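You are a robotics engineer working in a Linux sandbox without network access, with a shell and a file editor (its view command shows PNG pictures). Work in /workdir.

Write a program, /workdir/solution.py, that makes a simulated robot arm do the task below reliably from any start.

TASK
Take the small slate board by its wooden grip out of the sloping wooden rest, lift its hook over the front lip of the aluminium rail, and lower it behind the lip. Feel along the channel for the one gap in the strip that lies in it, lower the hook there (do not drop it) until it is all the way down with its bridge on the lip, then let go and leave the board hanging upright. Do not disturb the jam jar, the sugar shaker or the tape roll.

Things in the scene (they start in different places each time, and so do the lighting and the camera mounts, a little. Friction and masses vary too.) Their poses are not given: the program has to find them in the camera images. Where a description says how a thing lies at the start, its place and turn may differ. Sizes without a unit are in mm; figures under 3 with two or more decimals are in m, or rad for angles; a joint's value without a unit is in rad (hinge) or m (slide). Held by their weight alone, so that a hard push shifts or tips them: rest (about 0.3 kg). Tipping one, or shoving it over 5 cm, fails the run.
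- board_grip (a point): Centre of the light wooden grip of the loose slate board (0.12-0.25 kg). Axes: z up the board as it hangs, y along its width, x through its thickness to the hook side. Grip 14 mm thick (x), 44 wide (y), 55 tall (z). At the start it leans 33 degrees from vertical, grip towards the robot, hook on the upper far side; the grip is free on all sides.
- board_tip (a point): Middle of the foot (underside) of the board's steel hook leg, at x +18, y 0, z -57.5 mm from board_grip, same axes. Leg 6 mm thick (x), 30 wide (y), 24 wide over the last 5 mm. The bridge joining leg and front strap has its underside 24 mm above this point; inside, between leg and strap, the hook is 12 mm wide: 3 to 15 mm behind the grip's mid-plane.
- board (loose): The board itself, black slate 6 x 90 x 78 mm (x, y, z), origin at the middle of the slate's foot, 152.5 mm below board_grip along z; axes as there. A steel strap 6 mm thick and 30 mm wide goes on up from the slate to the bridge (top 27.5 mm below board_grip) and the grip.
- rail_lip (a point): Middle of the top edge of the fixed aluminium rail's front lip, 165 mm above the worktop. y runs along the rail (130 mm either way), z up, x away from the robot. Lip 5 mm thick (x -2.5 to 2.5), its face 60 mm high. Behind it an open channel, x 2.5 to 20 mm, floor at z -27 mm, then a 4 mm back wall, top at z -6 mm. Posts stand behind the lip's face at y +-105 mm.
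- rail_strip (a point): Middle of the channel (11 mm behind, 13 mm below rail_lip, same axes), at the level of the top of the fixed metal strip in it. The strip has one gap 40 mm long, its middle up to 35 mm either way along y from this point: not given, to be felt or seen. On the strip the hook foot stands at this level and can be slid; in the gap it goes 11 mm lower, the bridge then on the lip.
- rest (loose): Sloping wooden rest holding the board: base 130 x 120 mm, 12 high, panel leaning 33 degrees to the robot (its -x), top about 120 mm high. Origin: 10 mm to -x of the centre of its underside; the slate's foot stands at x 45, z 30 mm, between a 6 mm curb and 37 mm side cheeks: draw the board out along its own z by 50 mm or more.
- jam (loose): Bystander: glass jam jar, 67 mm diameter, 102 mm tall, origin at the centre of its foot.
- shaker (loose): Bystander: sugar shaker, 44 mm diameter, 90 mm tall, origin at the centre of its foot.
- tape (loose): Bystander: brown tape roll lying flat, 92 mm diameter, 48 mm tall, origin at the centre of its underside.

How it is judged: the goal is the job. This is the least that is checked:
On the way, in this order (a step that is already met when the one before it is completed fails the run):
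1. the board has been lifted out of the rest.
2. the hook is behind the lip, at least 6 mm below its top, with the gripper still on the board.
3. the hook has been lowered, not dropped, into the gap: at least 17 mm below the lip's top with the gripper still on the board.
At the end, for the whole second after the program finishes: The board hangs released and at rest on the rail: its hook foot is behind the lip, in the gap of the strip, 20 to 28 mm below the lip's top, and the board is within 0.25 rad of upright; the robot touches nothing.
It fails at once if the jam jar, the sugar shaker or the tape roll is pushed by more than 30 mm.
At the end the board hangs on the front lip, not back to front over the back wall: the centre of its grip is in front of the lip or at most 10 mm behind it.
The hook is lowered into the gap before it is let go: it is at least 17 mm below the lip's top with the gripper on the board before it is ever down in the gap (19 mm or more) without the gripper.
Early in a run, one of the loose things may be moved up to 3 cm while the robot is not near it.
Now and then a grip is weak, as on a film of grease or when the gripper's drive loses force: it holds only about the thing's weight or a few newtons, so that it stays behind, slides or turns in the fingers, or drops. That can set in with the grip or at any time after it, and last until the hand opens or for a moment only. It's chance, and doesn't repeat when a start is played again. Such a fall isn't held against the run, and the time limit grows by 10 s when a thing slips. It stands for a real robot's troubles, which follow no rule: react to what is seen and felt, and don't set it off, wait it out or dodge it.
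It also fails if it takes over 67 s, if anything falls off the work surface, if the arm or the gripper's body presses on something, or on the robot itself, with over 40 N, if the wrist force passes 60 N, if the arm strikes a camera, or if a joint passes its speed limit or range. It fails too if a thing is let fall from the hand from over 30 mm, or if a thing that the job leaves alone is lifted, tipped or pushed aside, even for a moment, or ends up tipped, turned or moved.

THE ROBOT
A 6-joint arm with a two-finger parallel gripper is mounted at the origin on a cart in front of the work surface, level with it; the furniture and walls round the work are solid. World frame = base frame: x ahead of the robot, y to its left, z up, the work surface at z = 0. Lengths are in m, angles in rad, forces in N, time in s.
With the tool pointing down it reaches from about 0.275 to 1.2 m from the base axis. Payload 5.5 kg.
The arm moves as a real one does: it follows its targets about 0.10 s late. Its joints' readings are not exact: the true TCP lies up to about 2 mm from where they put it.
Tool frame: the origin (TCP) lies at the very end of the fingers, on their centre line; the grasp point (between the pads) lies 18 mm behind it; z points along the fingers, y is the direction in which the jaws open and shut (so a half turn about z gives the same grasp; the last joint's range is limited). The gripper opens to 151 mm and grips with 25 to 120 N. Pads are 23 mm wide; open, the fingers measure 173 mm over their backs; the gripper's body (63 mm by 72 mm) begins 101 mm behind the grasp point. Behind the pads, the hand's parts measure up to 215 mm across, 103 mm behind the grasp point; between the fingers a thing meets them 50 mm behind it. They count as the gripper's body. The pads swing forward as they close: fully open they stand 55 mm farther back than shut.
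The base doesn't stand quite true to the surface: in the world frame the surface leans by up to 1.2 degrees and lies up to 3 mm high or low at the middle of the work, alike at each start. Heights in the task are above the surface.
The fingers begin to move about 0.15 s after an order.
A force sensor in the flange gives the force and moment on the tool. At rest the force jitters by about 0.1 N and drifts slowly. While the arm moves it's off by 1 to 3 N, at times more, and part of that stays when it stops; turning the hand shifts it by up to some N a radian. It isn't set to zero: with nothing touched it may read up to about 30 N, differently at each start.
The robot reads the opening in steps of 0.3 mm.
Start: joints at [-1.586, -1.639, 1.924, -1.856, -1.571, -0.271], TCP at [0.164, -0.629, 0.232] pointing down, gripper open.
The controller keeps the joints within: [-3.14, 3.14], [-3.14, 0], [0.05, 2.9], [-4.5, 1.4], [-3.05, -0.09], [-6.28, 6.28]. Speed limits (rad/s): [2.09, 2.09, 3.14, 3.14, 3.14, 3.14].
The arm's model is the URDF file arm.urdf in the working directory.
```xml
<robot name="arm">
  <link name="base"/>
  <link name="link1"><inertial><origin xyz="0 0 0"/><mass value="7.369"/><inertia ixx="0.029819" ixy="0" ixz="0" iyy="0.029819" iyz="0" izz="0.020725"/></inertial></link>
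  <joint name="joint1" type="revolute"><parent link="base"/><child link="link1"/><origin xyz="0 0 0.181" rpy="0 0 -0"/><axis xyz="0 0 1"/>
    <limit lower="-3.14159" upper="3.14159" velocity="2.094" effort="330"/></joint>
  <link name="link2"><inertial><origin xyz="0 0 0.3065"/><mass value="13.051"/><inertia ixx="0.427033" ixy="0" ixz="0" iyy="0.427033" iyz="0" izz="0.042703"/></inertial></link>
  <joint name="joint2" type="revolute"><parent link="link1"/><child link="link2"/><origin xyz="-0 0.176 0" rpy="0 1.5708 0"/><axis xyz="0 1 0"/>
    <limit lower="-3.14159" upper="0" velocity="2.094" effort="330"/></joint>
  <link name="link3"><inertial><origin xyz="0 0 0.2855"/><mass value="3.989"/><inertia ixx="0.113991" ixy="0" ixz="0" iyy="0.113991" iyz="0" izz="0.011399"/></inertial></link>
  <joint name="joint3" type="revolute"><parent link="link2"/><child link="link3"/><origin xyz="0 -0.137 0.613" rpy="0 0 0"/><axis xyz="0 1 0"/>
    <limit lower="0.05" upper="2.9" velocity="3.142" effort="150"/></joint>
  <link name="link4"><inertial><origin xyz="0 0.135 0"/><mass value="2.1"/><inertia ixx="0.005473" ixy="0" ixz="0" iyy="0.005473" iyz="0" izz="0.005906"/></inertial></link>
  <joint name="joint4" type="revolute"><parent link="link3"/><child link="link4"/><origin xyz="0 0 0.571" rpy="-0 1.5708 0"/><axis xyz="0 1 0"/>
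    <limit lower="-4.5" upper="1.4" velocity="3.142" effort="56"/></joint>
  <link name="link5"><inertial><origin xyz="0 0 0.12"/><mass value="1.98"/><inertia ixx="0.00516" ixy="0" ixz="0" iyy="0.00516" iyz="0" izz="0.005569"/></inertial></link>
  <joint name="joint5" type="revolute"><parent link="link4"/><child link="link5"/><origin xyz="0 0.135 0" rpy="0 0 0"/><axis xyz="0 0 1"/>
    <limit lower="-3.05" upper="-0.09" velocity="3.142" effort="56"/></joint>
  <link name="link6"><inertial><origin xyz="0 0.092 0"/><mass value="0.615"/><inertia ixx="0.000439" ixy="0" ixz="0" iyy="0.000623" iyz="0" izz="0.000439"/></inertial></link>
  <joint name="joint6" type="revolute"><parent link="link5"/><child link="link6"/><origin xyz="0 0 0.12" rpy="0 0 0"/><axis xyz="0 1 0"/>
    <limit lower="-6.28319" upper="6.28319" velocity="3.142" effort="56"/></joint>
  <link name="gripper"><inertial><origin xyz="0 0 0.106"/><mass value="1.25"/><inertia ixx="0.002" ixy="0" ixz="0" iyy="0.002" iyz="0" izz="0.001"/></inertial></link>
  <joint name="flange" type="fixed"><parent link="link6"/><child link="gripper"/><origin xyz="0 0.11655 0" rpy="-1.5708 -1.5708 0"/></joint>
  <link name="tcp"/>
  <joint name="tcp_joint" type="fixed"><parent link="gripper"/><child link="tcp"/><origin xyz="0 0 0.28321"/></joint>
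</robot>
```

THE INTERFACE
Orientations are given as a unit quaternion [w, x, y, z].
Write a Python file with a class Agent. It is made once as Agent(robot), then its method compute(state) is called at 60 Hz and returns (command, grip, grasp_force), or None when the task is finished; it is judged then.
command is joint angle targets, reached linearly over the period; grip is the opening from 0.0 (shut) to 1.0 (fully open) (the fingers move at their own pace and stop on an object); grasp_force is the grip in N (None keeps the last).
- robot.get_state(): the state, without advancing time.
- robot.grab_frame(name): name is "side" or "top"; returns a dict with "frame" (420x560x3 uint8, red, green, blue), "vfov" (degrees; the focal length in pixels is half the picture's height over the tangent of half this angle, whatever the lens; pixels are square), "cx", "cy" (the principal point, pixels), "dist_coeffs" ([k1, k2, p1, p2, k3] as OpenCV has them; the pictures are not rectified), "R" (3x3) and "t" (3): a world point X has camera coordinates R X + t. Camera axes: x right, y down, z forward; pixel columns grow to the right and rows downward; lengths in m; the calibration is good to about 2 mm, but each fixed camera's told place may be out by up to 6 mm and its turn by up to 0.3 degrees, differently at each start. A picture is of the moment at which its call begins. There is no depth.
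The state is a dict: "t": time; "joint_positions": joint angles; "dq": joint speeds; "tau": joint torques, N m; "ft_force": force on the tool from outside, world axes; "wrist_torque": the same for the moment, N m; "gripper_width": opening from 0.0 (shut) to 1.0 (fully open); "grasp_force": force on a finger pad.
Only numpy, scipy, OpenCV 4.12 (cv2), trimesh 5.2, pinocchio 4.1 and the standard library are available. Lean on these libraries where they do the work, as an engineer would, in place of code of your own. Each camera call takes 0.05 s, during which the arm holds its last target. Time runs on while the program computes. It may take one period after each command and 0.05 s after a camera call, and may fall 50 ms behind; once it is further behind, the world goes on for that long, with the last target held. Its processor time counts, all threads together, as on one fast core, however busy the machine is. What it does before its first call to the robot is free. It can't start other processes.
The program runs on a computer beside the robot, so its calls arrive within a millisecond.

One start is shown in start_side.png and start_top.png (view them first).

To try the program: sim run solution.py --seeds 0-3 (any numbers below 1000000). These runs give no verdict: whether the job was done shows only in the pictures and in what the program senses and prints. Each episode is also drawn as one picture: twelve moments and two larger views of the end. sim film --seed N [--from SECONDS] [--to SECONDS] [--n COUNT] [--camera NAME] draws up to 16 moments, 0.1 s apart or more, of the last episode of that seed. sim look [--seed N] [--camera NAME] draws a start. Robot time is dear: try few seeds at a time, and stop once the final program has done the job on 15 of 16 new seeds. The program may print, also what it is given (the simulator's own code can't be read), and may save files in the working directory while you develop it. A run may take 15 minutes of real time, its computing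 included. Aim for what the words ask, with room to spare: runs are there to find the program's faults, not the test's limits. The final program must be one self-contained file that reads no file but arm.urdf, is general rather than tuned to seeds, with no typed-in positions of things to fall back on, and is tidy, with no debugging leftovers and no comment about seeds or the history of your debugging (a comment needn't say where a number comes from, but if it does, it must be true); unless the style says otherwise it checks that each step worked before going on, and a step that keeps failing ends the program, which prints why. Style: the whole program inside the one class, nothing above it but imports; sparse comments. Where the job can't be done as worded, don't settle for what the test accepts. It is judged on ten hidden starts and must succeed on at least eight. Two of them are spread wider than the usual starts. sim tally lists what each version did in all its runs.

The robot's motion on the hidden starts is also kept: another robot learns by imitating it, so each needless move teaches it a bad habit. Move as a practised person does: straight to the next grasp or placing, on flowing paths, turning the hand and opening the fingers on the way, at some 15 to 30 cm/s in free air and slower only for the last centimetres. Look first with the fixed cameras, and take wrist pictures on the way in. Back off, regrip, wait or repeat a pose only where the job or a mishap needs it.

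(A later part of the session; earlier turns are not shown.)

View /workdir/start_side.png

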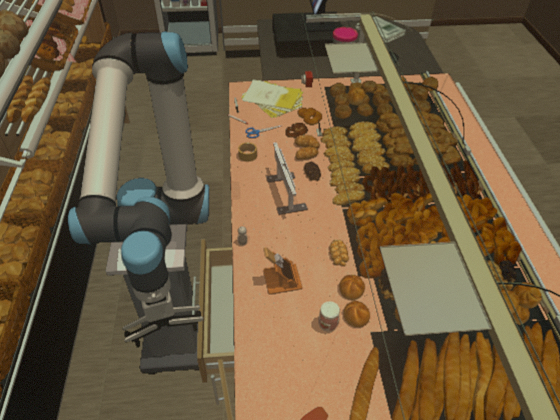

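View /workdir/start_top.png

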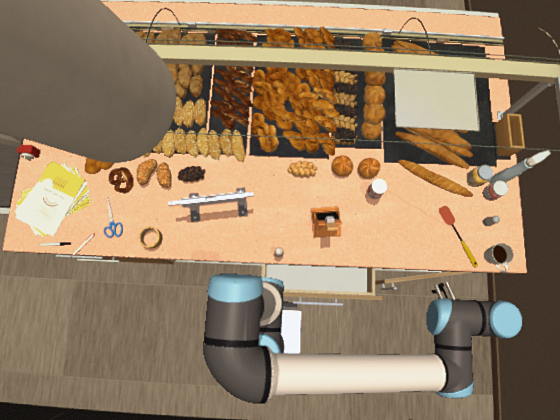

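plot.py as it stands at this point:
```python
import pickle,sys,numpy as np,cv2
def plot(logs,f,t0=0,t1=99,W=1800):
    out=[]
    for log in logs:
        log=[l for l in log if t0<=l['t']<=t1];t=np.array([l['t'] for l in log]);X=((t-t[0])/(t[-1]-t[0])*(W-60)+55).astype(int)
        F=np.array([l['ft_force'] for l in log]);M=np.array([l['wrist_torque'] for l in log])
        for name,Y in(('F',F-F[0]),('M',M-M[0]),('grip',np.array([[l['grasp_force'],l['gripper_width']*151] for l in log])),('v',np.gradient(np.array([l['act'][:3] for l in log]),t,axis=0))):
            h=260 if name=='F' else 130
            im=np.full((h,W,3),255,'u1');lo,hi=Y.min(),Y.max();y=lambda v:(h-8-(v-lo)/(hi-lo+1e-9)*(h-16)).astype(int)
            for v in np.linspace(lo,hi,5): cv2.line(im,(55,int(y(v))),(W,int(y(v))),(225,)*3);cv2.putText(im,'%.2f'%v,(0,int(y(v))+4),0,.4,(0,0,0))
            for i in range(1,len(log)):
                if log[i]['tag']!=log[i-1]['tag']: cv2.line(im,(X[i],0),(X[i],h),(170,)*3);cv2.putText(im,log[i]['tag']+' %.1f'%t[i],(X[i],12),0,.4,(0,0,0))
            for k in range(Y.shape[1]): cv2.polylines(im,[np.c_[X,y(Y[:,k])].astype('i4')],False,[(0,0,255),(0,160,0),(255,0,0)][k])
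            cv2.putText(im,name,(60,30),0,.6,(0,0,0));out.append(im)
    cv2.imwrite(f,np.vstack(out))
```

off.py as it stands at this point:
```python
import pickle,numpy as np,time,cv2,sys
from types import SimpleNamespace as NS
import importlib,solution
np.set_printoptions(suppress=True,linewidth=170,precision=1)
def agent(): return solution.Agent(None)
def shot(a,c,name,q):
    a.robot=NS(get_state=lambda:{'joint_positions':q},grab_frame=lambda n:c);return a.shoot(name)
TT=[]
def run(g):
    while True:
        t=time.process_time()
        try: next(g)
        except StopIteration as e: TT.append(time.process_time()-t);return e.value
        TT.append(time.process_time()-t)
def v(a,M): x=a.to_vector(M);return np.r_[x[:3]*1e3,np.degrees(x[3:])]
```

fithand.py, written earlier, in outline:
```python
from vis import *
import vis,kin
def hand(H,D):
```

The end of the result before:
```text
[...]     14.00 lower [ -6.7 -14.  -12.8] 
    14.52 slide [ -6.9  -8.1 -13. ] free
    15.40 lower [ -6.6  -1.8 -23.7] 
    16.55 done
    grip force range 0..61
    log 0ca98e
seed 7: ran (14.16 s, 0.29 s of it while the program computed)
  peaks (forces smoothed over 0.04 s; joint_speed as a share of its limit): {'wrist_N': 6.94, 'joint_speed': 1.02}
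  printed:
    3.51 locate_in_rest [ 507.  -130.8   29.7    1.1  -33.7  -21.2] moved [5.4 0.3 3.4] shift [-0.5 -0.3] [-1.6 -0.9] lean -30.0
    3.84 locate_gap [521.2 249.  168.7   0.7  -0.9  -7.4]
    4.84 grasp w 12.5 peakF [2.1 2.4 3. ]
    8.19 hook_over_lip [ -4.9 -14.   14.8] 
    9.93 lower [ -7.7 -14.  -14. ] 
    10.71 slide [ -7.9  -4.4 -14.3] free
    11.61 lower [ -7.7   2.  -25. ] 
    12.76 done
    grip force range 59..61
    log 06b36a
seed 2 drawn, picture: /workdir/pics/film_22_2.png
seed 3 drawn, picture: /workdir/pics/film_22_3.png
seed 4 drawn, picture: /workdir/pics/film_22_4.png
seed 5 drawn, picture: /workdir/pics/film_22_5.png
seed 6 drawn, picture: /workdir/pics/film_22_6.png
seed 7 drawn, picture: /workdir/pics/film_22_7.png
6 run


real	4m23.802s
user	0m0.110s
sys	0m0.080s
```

```bash
cd /workdir; python - <<'E'
from plot import *
np.set_printoptions(suppress=True,linewidth=170,precision=2)
D={k:pickle.load(open(f'logs/s{k}.pkl','rb')) for k in range(2,8)}
plot([D[k][0] for k in(6,7)],'/tmp/A.png')
for k in D:
    L=D[k][0];dq=np.abs([l['dq'] for l in L])/[2.09,2.09,3.14,3.14,3.14,3.14];i=dq.max(1).argmax();print(k,L[i]['t'],L[i]['tag'],dq[i],L[i]['joint_positions'],[(a['t'],round(b['t']-a['t'],2)) for a,b in zip(L,L[1:]) if b['t']-a['t']>.02])
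for l in D[7][0][:260:12]: print(l['t'],l['joint_positions'],l['dq'])
for k in (3,4):
  L=[l for l in D[k][0]];i=[j for j,l in enumerate(L) if l['tag']=='carry'][0];print()
  for l in L[i-12:i+22:2]: print(l['t'],l['ft_force']-L[i-20]['ft_force'],l['wrist_torque']-L[i-20]['wrist_torque'],'%.1f %.1f'%(l['gripper_width']*151,l['grasp_force']))
E
```

View /tmp/A.png

View /workdir/pics/film_22_7.png

```text
2 6.1333 carry [0.54 0.11 0.06 0.   0.17 0.38] [-0.62 -2.26  2.25 -1.85 -1.38  1.03] [(0.0, 0.12), (1.9333, 0.07), (2.0333, 0.07), (2.3833, 0.12)]
3 6.9917 carry [0.76 0.18 0.05 0.16 0.22 0.55] [-0.87 -2.37  2.35 -1.73 -1.27  0.58] [(0.0, 1.49), (3.1417, 0.07), (3.2417, 0.07), (3.5917, 0.08)]
4 6.9583 carry [0.39 0.11 0.09 0.12 0.1  0.19] [-0.45 -2.16  2.21 -1.92 -1.46  1.26] [(0.0, 0.68), (2.925, 0.07), (3.025, 0.07), (3.375, 0.17)]
5 6.8167 carry [0.36 0.09 0.07 0.11 0.07 0.19] [-0.32 -2.2   2.23 -1.92 -1.54  1.54] [(0.0, 0.23), (2.5333, 0.07), (2.6333, 0.07), (2.9833, 0.22)]
6 10.3167 carry [0.51 0.08 0.05 0.01 0.15 0.34] [-0.59 -2.18  2.27 -1.85 -1.35  0.74] [(0.0, 0.12), (1.85, 0.07), (1.95, 0.07), (2.3, 0.13), (6.2, 0.07), (6.3, 0.07)]
7 2.6 look [1.01 0.19 0.01 0.03 0.19 0.29] [-0.45 -2.46  2.6  -2.24 -2.04  1.58] [(0.0, 0.12), (2.5, 0.07), (2.6, 0.07), (2.95, 0.31)]
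0.0 [-1.59 -1.64  1.92 -1.86 -1.57 -0.27] [-0.  0. -0.  0.  0. -0.]
0.3 [-1.59 -1.64  1.92 -1.86 -1.57 -0.27] [-0.   -0.02  0.02 -0.    0.01  0.01]
0.5 [-1.59 -1.66  1.94 -1.86 -1.56 -0.26] [-0.03 -0.16  0.14 -0.03  0.1   0.07]
0.7 [-1.6  -1.7   1.98 -1.87 -1.53 -0.24] [-0.05 -0.3   0.26 -0.06  0.18  0.14]
0.9 [-1.61 -1.78  2.04 -1.88 -1.49 -0.21] [-0.08 -0.44  0.37 -0.08  0.24  0.2 ]
1.1 [-1.63 -1.88  2.13 -1.9  -1.44 -0.16] [-0.09 -0.59  0.45 -0.07  0.27  0.27]
1.3 [-1.64 -2.01  2.22 -1.91 -1.38 -0.1 ] [-0.09 -0.74  0.49 -0.02  0.28  0.34]
1.5 [-1.66 -2.18  2.32 -1.9  -1.33 -0.02] [-0.06 -0.9   0.49  0.08  0.25  0.42]
1.7 [-1.66 -2.37  2.41 -1.88 -1.28  0.07] [ 0.02 -1.04  0.43  0.2   0.18  0.55]
1.9 [-1.64 -2.58  2.49 -1.83 -1.26  0.21] [ 0.32 -1.03  0.32  0.17 -0.01  0.86]
2.1 [-1.48 -2.74  2.55 -1.86 -1.32  0.46] [ 1.48 -0.42  0.29 -0.63 -0.74  1.83]
2.3 [-1.08 -2.71  2.6  -2.07 -1.59  0.94] [ 2.09  0.69  0.17 -1.12 -1.76  2.56]
2.5 [-0.66 -2.54  2.61 -2.22 -1.92  1.4 ] [ 2.1   0.86 -0.05 -0.36 -1.38  2.01]
2.8 [-0.14 -2.34  2.58 -2.23 -2.19  1.85] [ 0.94  0.61 -0.11  0.05 -0.56  1.12]
3.2917 [-0.04 -2.24  2.57 -2.25 -2.25  1.99] [ 0.    0.04  0.01 -0.07 -0.01  0.01]
3.4917 [-0.04 -2.2   2.58 -2.31 -2.25  1.99] [-0.05  0.17  0.07 -0.27  0.02 -0.06]
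3.6917 [-0.06 -2.17  2.6  -2.36 -2.25  1.96] [-0.1   0.11  0.1  -0.36  0.07 -0.24]
3.8917 [-0.08 -2.15  2.62 -2.46 -2.22  1.89] [-0.15  0.15  0.14 -0.52  0.12 -0.38]
4.0917 [-0.1  -2.1   2.65 -2.55 -2.21  1.85] [-0.06  0.28  0.08 -0.41  0.03 -0.09]
4.2917 [-0.11 -2.05  2.66 -2.63 -2.2   1.84] [-0.04  0.27  0.05 -0.34  0.02 -0.04]
4.4917 [-0.12 -2.01  2.67 -2.68 -2.2   1.83] [-0.02  0.11  0.02 -0.14  0.01 -0.02]
4.6917 [-0.12 -2.    2.67 -2.69 -2.2   1.83] [-0.  0. -0. -0. -0.  0.]

5.1083 [-0.03 -0.58  0.67] [-0.   -0.01 -0.01] 23.4 0.0
5.1417 [ 0.04 -0.31  0.73] [ 0.01 -0.   -0.01] 21.4 0.0
5.175 [-0.09 -0.42  0.6 ] [ 0.   -0.   -0.01] 19.3 0.0
5.2083 [0.36 1.12 5.65] [ 0.79 -1.44  0.31] 17.5 2.1
5.2417 [ 2.75  2.82 10.94] [ 1.62 -3.03  0.59] 15.5 4.1
5.275 [ 3.51  2.43 11.16] [ 1.41 -3.46  0.42] 13.7 12.8
5.3083 [-1.09  2.74 14.59] [ 1.95 -2.76  0.88] 12.5 45.4
5.3417 [-1.1   2.95 14.1 ] [ 1.8  -2.78  0.75] 12.2 59.0
5.375 [-0.24  2.33 13.39] [ 1.64 -2.88  0.62] 12.2 59.0
5.4083 [3.6  0.99 8.45] [ 0.87 -2.94  0.13] 12.0 59.2
5.4417 [ 2.89 -0.12  3.45] [ 0.17 -1.56 -0.15] 12.0 59.4
5.475 [ 1.24  0.02 -1.41] [-0.09 -0.04 -0.06] 12.0 59.4
5.5083 [ 1.51  0.11 -2.02] [ 0.03 -0.03  0.01] 12.0 59.4
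5.5417 [ 2.12  0.23 -2.12] [ 0.03 -0.05 -0.  ] 12.0 59.4
5.575 [ 1.95  0.14 -1.02] [ 0.02 -0.1   0.  ] 12.0 59.4
5.6083 [ 1.9   0.02 -0.91] [ 0.03 -0.1  -0.01] 12.0 59.4
5.6417 [ 1.64 -0.25 -0.85] [ 0.01 -0.09 -0.01] 12.0 59.4

4.9417 [-0.38  0.63  0.39] [0.   0.   0.02] 23.4 0.0
4.975 [-0.51  0.53  0.17] [0.   0.01 0.02] 21.4 0.0
5.0083 [-0.65  0.96  0.25] [0.   0.   0.01] 19.3 0.0
5.0417 [0.17 0.71 2.79] [-0.13 -0.87  0.06] 17.5 1.2
5.075 [1.19 1.38 4.98] [-0.12 -1.68  0.19] 15.5 2.1
5.1083 [-2.01  1.45  9.06] [-0.32 -2.11  0.13] 13.7 13.1
5.1417 [-3.72  2.32 10.18] [ 0.02 -1.22  0.22] 12.5 45.7
5.175 [-2.97  2.21  9.67] [ 0.01 -1.36  0.23] 12.2 58.9
5.2083 [-1.7   1.71  8.74] [-0.11 -1.5   0.18] 12.2 58.9
5.2417 [2.31 0.21 4.04] [-0.38 -1.79  0.03] 12.0 59.3
5.275 [ 1.59 -0.02  1.16] [-0.28 -0.91 -0.03] 12.0 59.4
5.3083 [ 0.74  0.32 -1.77] [-0.04  0.09 -0.02] 12.0 59.4
5.3417 [ 0.26  0.27 -2.59] [0.05 0.17 0.04] 12.0 59.4
5.375 [ 0.07  0.83 -2.16] [0.05 0.14 0.03] 12.0 59.4
5.4083 [ 0.78  0.52 -2.54] [0.01 0.09 0.01] 12.0 59.4
5.4417 [ 0.07  0.47 -2.16] [0.02 0.09 0.02] 12.0 59.4
5.475 [ 0.9  -0.02 -2.71] [0.02 0.14 0.02] 12.0 59.4
```

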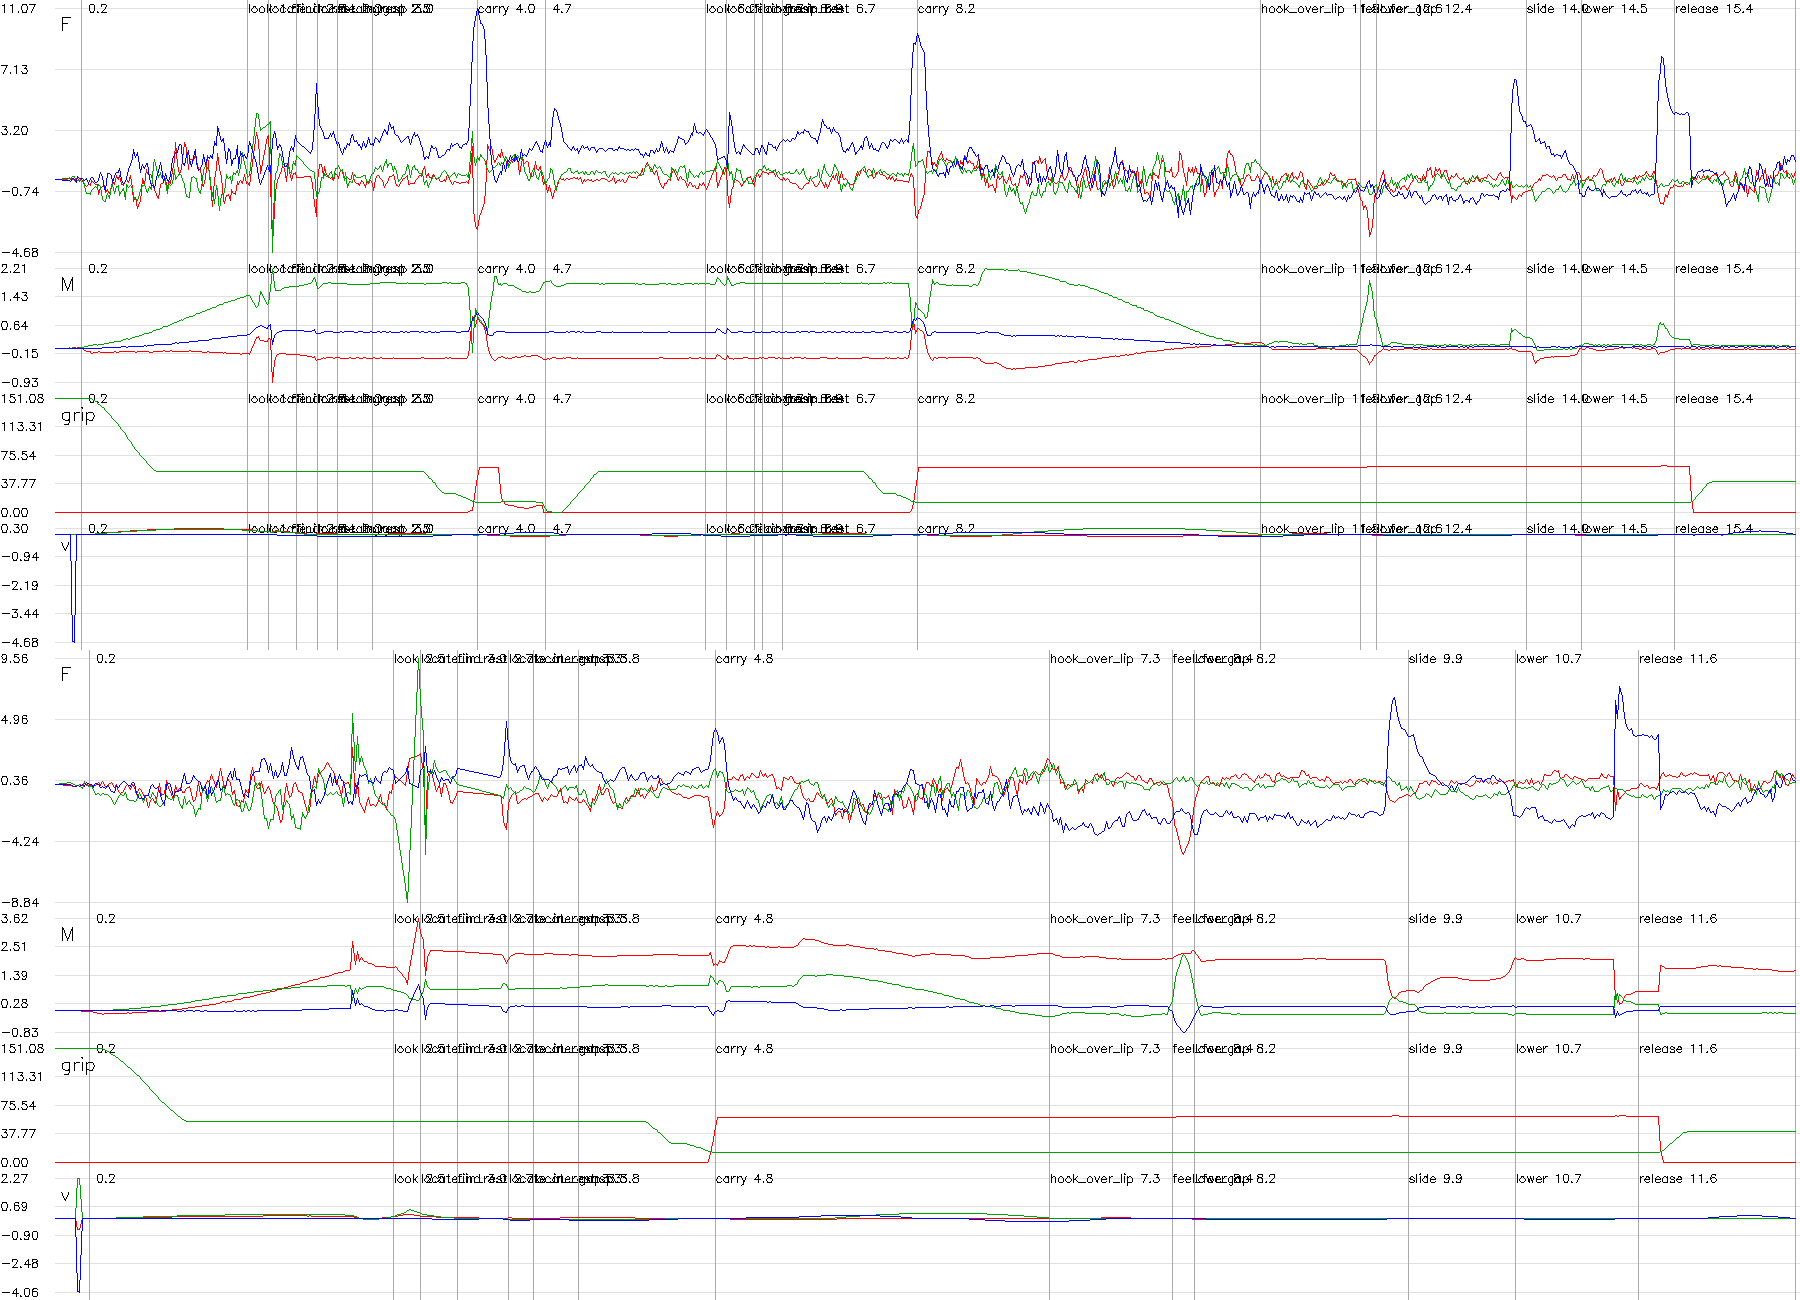

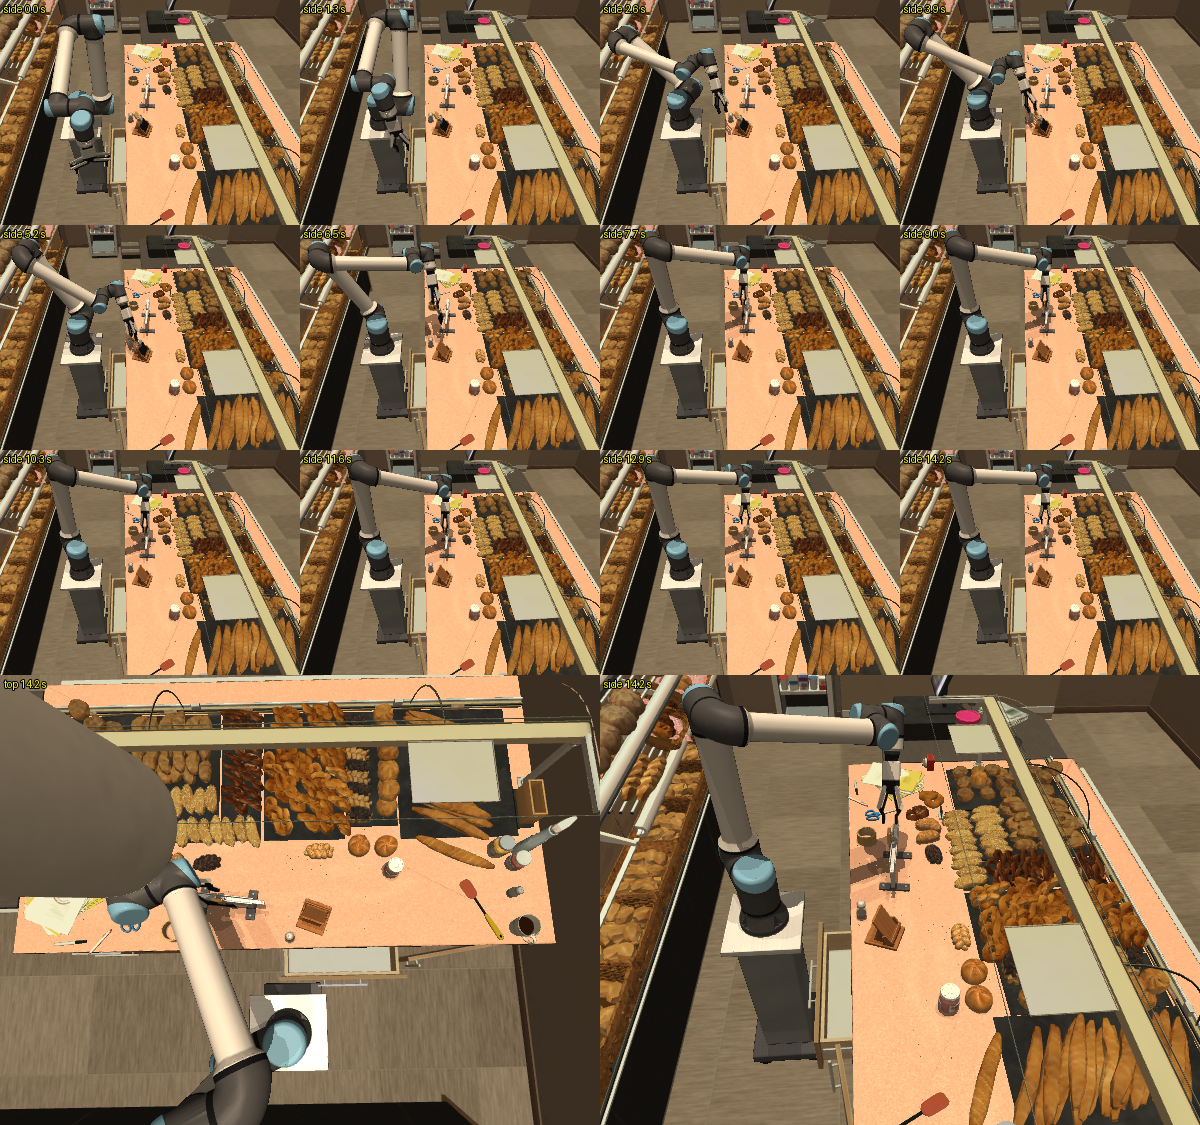

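```bash
cd /workdir; cat > t2.py <<'E'
from off import *
import glob
L=pickle.load(open('logs/s6.pkl','rb'))[0]
np.set_printoptions(precision=2)
for l in L:
    if 1.75<l['t']<2.3: print(l['t'],l['dq'][:4],l['cmd'][:2]*1e3,l['act'][:2]*1e3)
for l in L:
    if 4.1<l['t']<4.75: print(l['t'],'%.1f %.1f'%(l['grasp_force'],l['gripper_width']*151),end=' | ')
print()
np.set_printoptions(precision=1)
rows=[]
for s in range(2,8):
    log,shots,info=pickle.load(open(f'logs/s{s}.pkl','rb'));a=agent();a.shift=info[0][5]
    sh=[shot(a,c,n,q) for t,n,q,c in shots]
    rest=info[0][2]@np.linalg.inv(a.rest_to_board);gap=info[1][2]
    boxes=a.place(np.eye(4),a.REST)+a.place(a.rest_to_board,a.BOARD+a.CRADLE)
    r,_=run(a.fit(sh[2:4],boxes,rest,(8,8,8,50,50,100),.02,hide_hand=True,blurs=[.8]*6))
    b,_=run(a.fit(sh[:2],a.place(np.eye(4),a.BOARD),info[0][2]@a.frame(),(8,8,8,50,50,100),.02,still=a.place(info[0][2],a.CRADLE)+a.place(rest,a.REST),blurs=[.8]*6))
    _,rail=run(a.search(sh[:2],a.RAIL_MARKS,range(-42,43,3),((.33,.8),(-.6,.6))));along=a.frame((np.linalg.inv(rail)@gap)[1,3]*a.Y)
    l,_=run(a.fit(sh[:2],a.place(np.eye(4),a.RAIL)+a.place(along,a.STRIP),gap@np.linalg.inv(along),(8,8,8,50,50,100),.02,blurs=[.8]*8))
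    G=[l for l in log if l['tag']=='grasp'];k=[i for i,g in enumerate(G) if g['grasp_force']>.2][0]
    print(s,'rest',v(a,r)[:3],r[:2,2]*1e3,'rail',v(a,l)[:3]-[0,0,165],l[:2,2]*1e3,'board rel',v(a,np.linalg.inv(info[0][2])@b),'contact w %.1f'%(G[k]['gripper_width']*151),G[k+1]['wrist_torque'][1]-G[k-3]['wrist_torque'][1]>0)
    rows+=[v(a,r)[:3],v(a,l)[:3]-[0,0,165]]
rows=np.array(rows);print(np.linalg.lstsq(np.c_[np.ones(len(rows)),rows[:,:2]/1e3],rows[:,2])[0])
E
OMP_NUM_THREADS=1 python t2.py
```

```text
1.7667 [ 0.2  -0.17  0.23 -0.07] [ 487.19 -332.04] [ 462.33 -355.1 ]
1.7833 [ 0.2  -0.17  0.23 -0.07] [ 490.66 -328.85] [ 466.2  -351.56]
1.8 [ 0.2  -0.16  0.23 -0.08] [ 494.07 -325.71] [ 470.   -348.03]
1.8167 [ 0.21 -0.16  0.22 -0.08] [ 497.42 -322.63] [ 473.76 -344.57]
1.8333 [ 0.2  -0.15  0.22 -0.09] [ 505.43 -315.27] [ 477.46 -341.16]
1.85 [ 0.2  -0.15  0.22 -0.1 ] [ 503.87 -316.7 ] [ 481.1 -337.8]
1.9167 [ 0.18 -0.12  0.2  -0.09] [ 515.83 -305.7 ] [ 495.98 -324.19]
1.9333 [ 0.14 -0.1   0.15 -0.07] [ 522.66 -299.45] [ 498.66 -321.48]
1.95 [ 0.11 -0.07  0.12 -0.06] [ 521.32 -300.66] [ 500.61 -319.48]
2.0167 [ 0.2  -0.11  0.2  -0.12] [ 531.69 -291.44] [ 513.13 -308.62]
2.0333 [ 0.15 -0.09  0.16 -0.09] [ 534.12 -289.33] [ 515.82 -305.93]
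2.05 [ 0.11 -0.06  0.12 -0.09] [ 536.5 -287.3] [ 517.8 -303.9]
2.0667 [ 0.16 -0.07  0.14 -0.15] [ 538.81 -285.35] [ 519.85 -301.83]
2.0833 [ 0.2  -0.08  0.18 -0.19] [ 541.03 -283.49] [ 522.53 -299.7 ]
2.1 [ 0.21 -0.08  0.19 -0.2 ] [ 543.19 -281.72] [ 525.51 -297.27]
2.1167 [ 0.21 -0.07  0.19 -0.21] [ 545.27 -280.04] [ 528.48 -294.76]
2.1333 [ 0.21 -0.06  0.19 -0.21] [ 547.25 -278.46] [ 531.33 -292.24]
2.15 [ 0.2  -0.05  0.19 -0.22] [ 549.15 -276.97] [ 534.02 -289.86]
2.1667 [ 0.2  -0.04  0.18 -0.22] [ 550.97 -275.58] [ 536.56 -287.61]
2.1833 [ 0.19 -0.03  0.17 -0.23] [ 552.67 -274.29] [ 538.97 -285.53]
2.2 [ 0.19 -0.02  0.17 -0.23] [ 554.29 -273.11] [ 541.26 -283.57]
2.2167 [ 0.18 -0.01  0.16 -0.24] [ 555.8  -272.03] [ 543.43 -281.73]
2.2333 [ 0.18 -0.    0.16 -0.24] [ 557.2  -271.07] [ 545.51 -280.03]
2.25 [ 0.17  0.01  0.15 -0.25] [ 558.5  -270.21] [ 547.49 -278.45]
2.2667 [ 0.17  0.02  0.15 -0.24] [ 559.68 -269.47] [ 549.36 -276.98]
2.2833 [ 0.16  0.02  0.14 -0.25] [ 560.74 -268.84] [ 551.13 -275.59]
4.1167 59.3 12.0 | 4.1333 59.4 12.0 | 4.15 59.4 12.0 | 4.1667 59.4 12.0 | 4.1833 59.4 12.0 | 4.2 59.4 12.0 | 4.2167 59.4 12.0 | 4.2333 30.1 13.0 | 4.25 19.0 13.5 | 4.2667 13.5 13.5 | 4.2833 10.0 13.7 | 4.3 9.7 13.7 | 4.3167 9.1 13.7 | 4.3333 8.8 13.7 | 4.35 8.4 13.7 | 4.3667 7.4 13.7 | 4.3833 6.9 13.7 | 4.4 6.5 13.7 | 4.4167 6.1 13.7 | 4.4333 5.8 13.7 | 4.45 5.4 13.7 | 4.4667 5.1 13.7 | 4.4833 4.8 13.7 | 4.5 4.5 13.7 | 4.5167 5.4 13.7 | 4.5333 6.6 13.5 | 4.55 7.4 13.5 | 4.5667 7.9 13.5 | 4.5833 8.2 13.2 | 4.6 8.3 13.2 | 4.6167 8.4 13.2 | 4.6333 8.1 12.7 | 4.65 0.0 8.6 | 4.6667 0.0 4.3 | 4.6833 0.0 1.3 | 4.7 0.0 0.5 | 4.7167 0.0 0.3 | 4.7333 0.0 0.0 | 
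2 rest [ 551.1 -258.9   -2.9] [-11.   -5.3] rail [510.8 277.7   2.3] [-16.2 -14.6] board rel [-1.7 -1.2 -2.7 -0.9  0.8  1. ] contact w 15.5 False
3 rest [ 461.3 -209.4   -5.2] [-10.5  -4.7] rail [522.4 189.   -3.5] [-18.   -7.3] board rel [-2.  -0.3 -4.7 -0.1  0.7  0.7] contact w 18.6 False
4 rest [ 607.6 -209.5    2.4] [-2.4 -5.8] rail [514.2 214.3   5. ] [-17.3 -10.9] board rel [-2.6 -0.5 -0.7 -0.3  0.9 -0.1] contact w 18.6 False
5 rest [ 603.4 -220.6   -1.1] [ -9.7 -15.5] rail [462.1 289.8   3.9] [-20.2  -6.5] board rel [-1.3 -0.2 -2.1 -0.   0.6  0.5] contact w 14.5 True
6 rest [ 563.9 -266.7   -3.6] [-9.3  0.2] rail [512.3 226.   -3.4] [-19.3 -12. ] board rel [-1.6 -0.7 -4.5 -0.4  0.6  1. ] contact w 16.5 False
7 rest [ 466.4 -114.4   -3.6] [-19.5  -7.6] rail [522.6 257.1  -0.2] [-19.8  -5.8] board rel [-0.6 -0.8 -3.1 -0.6 -0.4  1. ] contact w 13.7 True
[-15.2  27.2   9.4]
```

```bash
cd /workdir; cat > fithand2.py <<'E'
from fithand import *
import sys
HD=dict(bx=33,by=19,b0=154,b1=223,kx=33,ky=17,k0=115,lx=21,lz=135,la=19.7,ll=93,lw=8,l0=16,l1=21,i0=-21,i1=-15,iy0=8,iy1=13,iz0=-85,jy0=8,jy1=13,p0=27,p1=37,pz0=-12,pz1=24,qx=45,qz1=62,q0=30.5,qy=11.4,nx=23,ny=14,c0=243)
def hand(H,D):
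    d=type('d',(),D)
    b=[(H,(-d.bx,d.bx,-d.by,d.by,d.b0,d.b1),0),(H,(-d.kx,d.kx,-d.ky,d.ky,d.k0,d.b0),1),(H,(-d.nx,d.nx,-d.ny,d.ny,d.b1,d.c0),1)]
    for a in(0,np.pi):
        S=H@T((0,0,0),(0,0,a));L=S@T((d.lx/1e3,0,d.lz/1e3),(0,-np.radians(d.la),0))
        b+=[(L,(-d.lw,d.lw,d.l0,d.l1,-d.ll,0),2+(a>0)),(L,(-d.lw,d.lw,-d.l1,-d.l0,-d.ll,0),2+(a>0)),(L,(d.i0,d.i1,*((d.iy0,d.iy1) if a==0 else (d.jy0,d.jy1)),d.iz0,-15),1),(S,(d.p0,d.p1,-11.5,11.5,d.pz0,d.pz1),1),(S,(d.q0,d.qx,-d.qy,d.qy,d.pz1,d.qz1),1)]
    return b
HD['jy0'],HD['jy1']=eval(sys.argv[1])
groups=[]
for s in range(2,8):
    log,shots,info=pickle.load(open(f'logs/s{s}.pkl','rb'))
    for t,n,q,c in shots[2:4]:
        c=dict(c);c['cx']+=info[0][5][n][0];c['cy']+=info[0][5][n][1];H=kin.fk(q).homogeneous@np.linalg.inv(A)
        groups.append([[(View(c,hand(H,HD),3,4),H,c['R'])],np.zeros(2)])
names=[k for k in HD if k not in('p0',)];d=np.array([HD[k] for k in names],float);n=len(d)
for it in range(12):
    S=np.eye(n)*2;S[names.index('pz0'),names.index('pz0')]=1e5;Gd=0;keep=[];C=0
    for g,x in groups:
        v,H,R=g[0]
        Hs,gs,c=nrm(v,lambda z:hand(T(z[:2]@R[:2]/1000)@H,dict(HD,**dict(zip(names,z[2:])))),np.r_[x,d],[1.3]*(2+n),0);C+=c
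        Ai=np.linalg.inv(Hs[:2,:2]);keep.append((Ai,Hs,gs));S=S+Hs[2:,2:]-Hs[2:,:2]@Ai@Hs[:2,2:];Gd=Gd+gs[2:]-Hs[2:,:2]@Ai@gs[:2]
    dd=1.3*np.linalg.solve(S,Gd);d+=dd
    for (g,x),(Ai,H,gs) in zip(groups,keep): x+=Ai@(gs[:2]-H[:2,2:]@dd)
print(round(C,3),*[x for g,x in groups],flush=True)
print({k:round(float(v),1) for k,v in zip(names,d)})
show([g[0][0] for g,x in groups[::2]],f'/tmp/T{sys.argv[2]}.png',6);show([g[0][0] for g,x in groups[1::2]],f'/tmp/S{sys.argv[2]}.png',4)
E
export OMP_NUM_THREADS=1; python fithand2.py 8,13 0 & python fithand2.py -13,-8 1; wait; python -c "
import cv2,numpy as np
a=cv2.imread('/tmp/T0.png');b=cv2.imread('/tmp/S0.png');w=1800
cv2.imwrite('/tmp/A.png',np.vstack([cv2.resize(i,(w,i.shape[0]*w//i.shape[1])) for i in(a,b)]))"
```

View /tmp/A.png

```text
4.039 [-1.3 -1.7] [0.3 0.3] [-1.3 -1.3] [0.6 0.4] [-0.6  4.4] [0.6 0.5] [ 0.1 -1.6] [-0.1  0.2] [-1.1 -1. ] [0.3 0.4] [1. 0.] [-0.3  0.2]
{'bx': 32.4, 'by': 18.8, 'b0': 155.0, 'b1': 225.1, 'kx': 32.8, 'ky': 16.5, 'k0': 117.0, 'lx': 22.2, 'lz': 134.3, 'la': 19.2, 'll': 93.2, 'lw': 7.9, 'l0': 15.7, 'l1': 20.7, 'i0': -22.0, 'i1': -13.8, 'iy0': 9.5, 'iy1': 13.8, 'iz0': -85.0, 'jy0': -11.5, 'jy1': 9.8, 'p1': 36.5, 'pz0': -12.0, 'pz1': 25.4, 'qx': 45.2, 'qz1': 58.9, 'q0': 30.7, 'qy': 11.3, 'nx': 22.7, 'ny': 15.4, 'c0': 246.2}
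4.035 [-1.3 -1.7] [0.2 0.2] [-1.3 -1.3] [0.6 0.4] [-0.6  4.4] [0.6 0.5] [ 0.1 -1.6] [-0.1  0.2] [-1.1 -1. ] [0.4 0.3] [ 0.9 -0. ] [-0.3  0.1]
{'bx': 32.3, 'by': 18.8, 'b0': 155.0, 'b1': 225.2, 'kx': 32.7, 'ky': 16.5, 'k0': 116.9, 'lx': 22.1, 'lz': 134.3, 'la': 19.3, 'll': 93.2, 'lw': 7.8, 'l0': 15.7, 'l1': 20.7, 'i0': -21.6, 'i1': -13.9, 'iy0': 9.5, 'iy1': 13.9, 'iz0': -85.2, 'jy0': -13.0, 'jy1': 10.3, 'p1': 36.5, 'pz0': -12.0, 'pz1': 25.2, 'qx': 45.2, 'qz1': 59.2, 'q0': 30.6, 'qy': 11.3, 'nx': 22.8, 'ny': 15.4, 'c0': 246.0}
```

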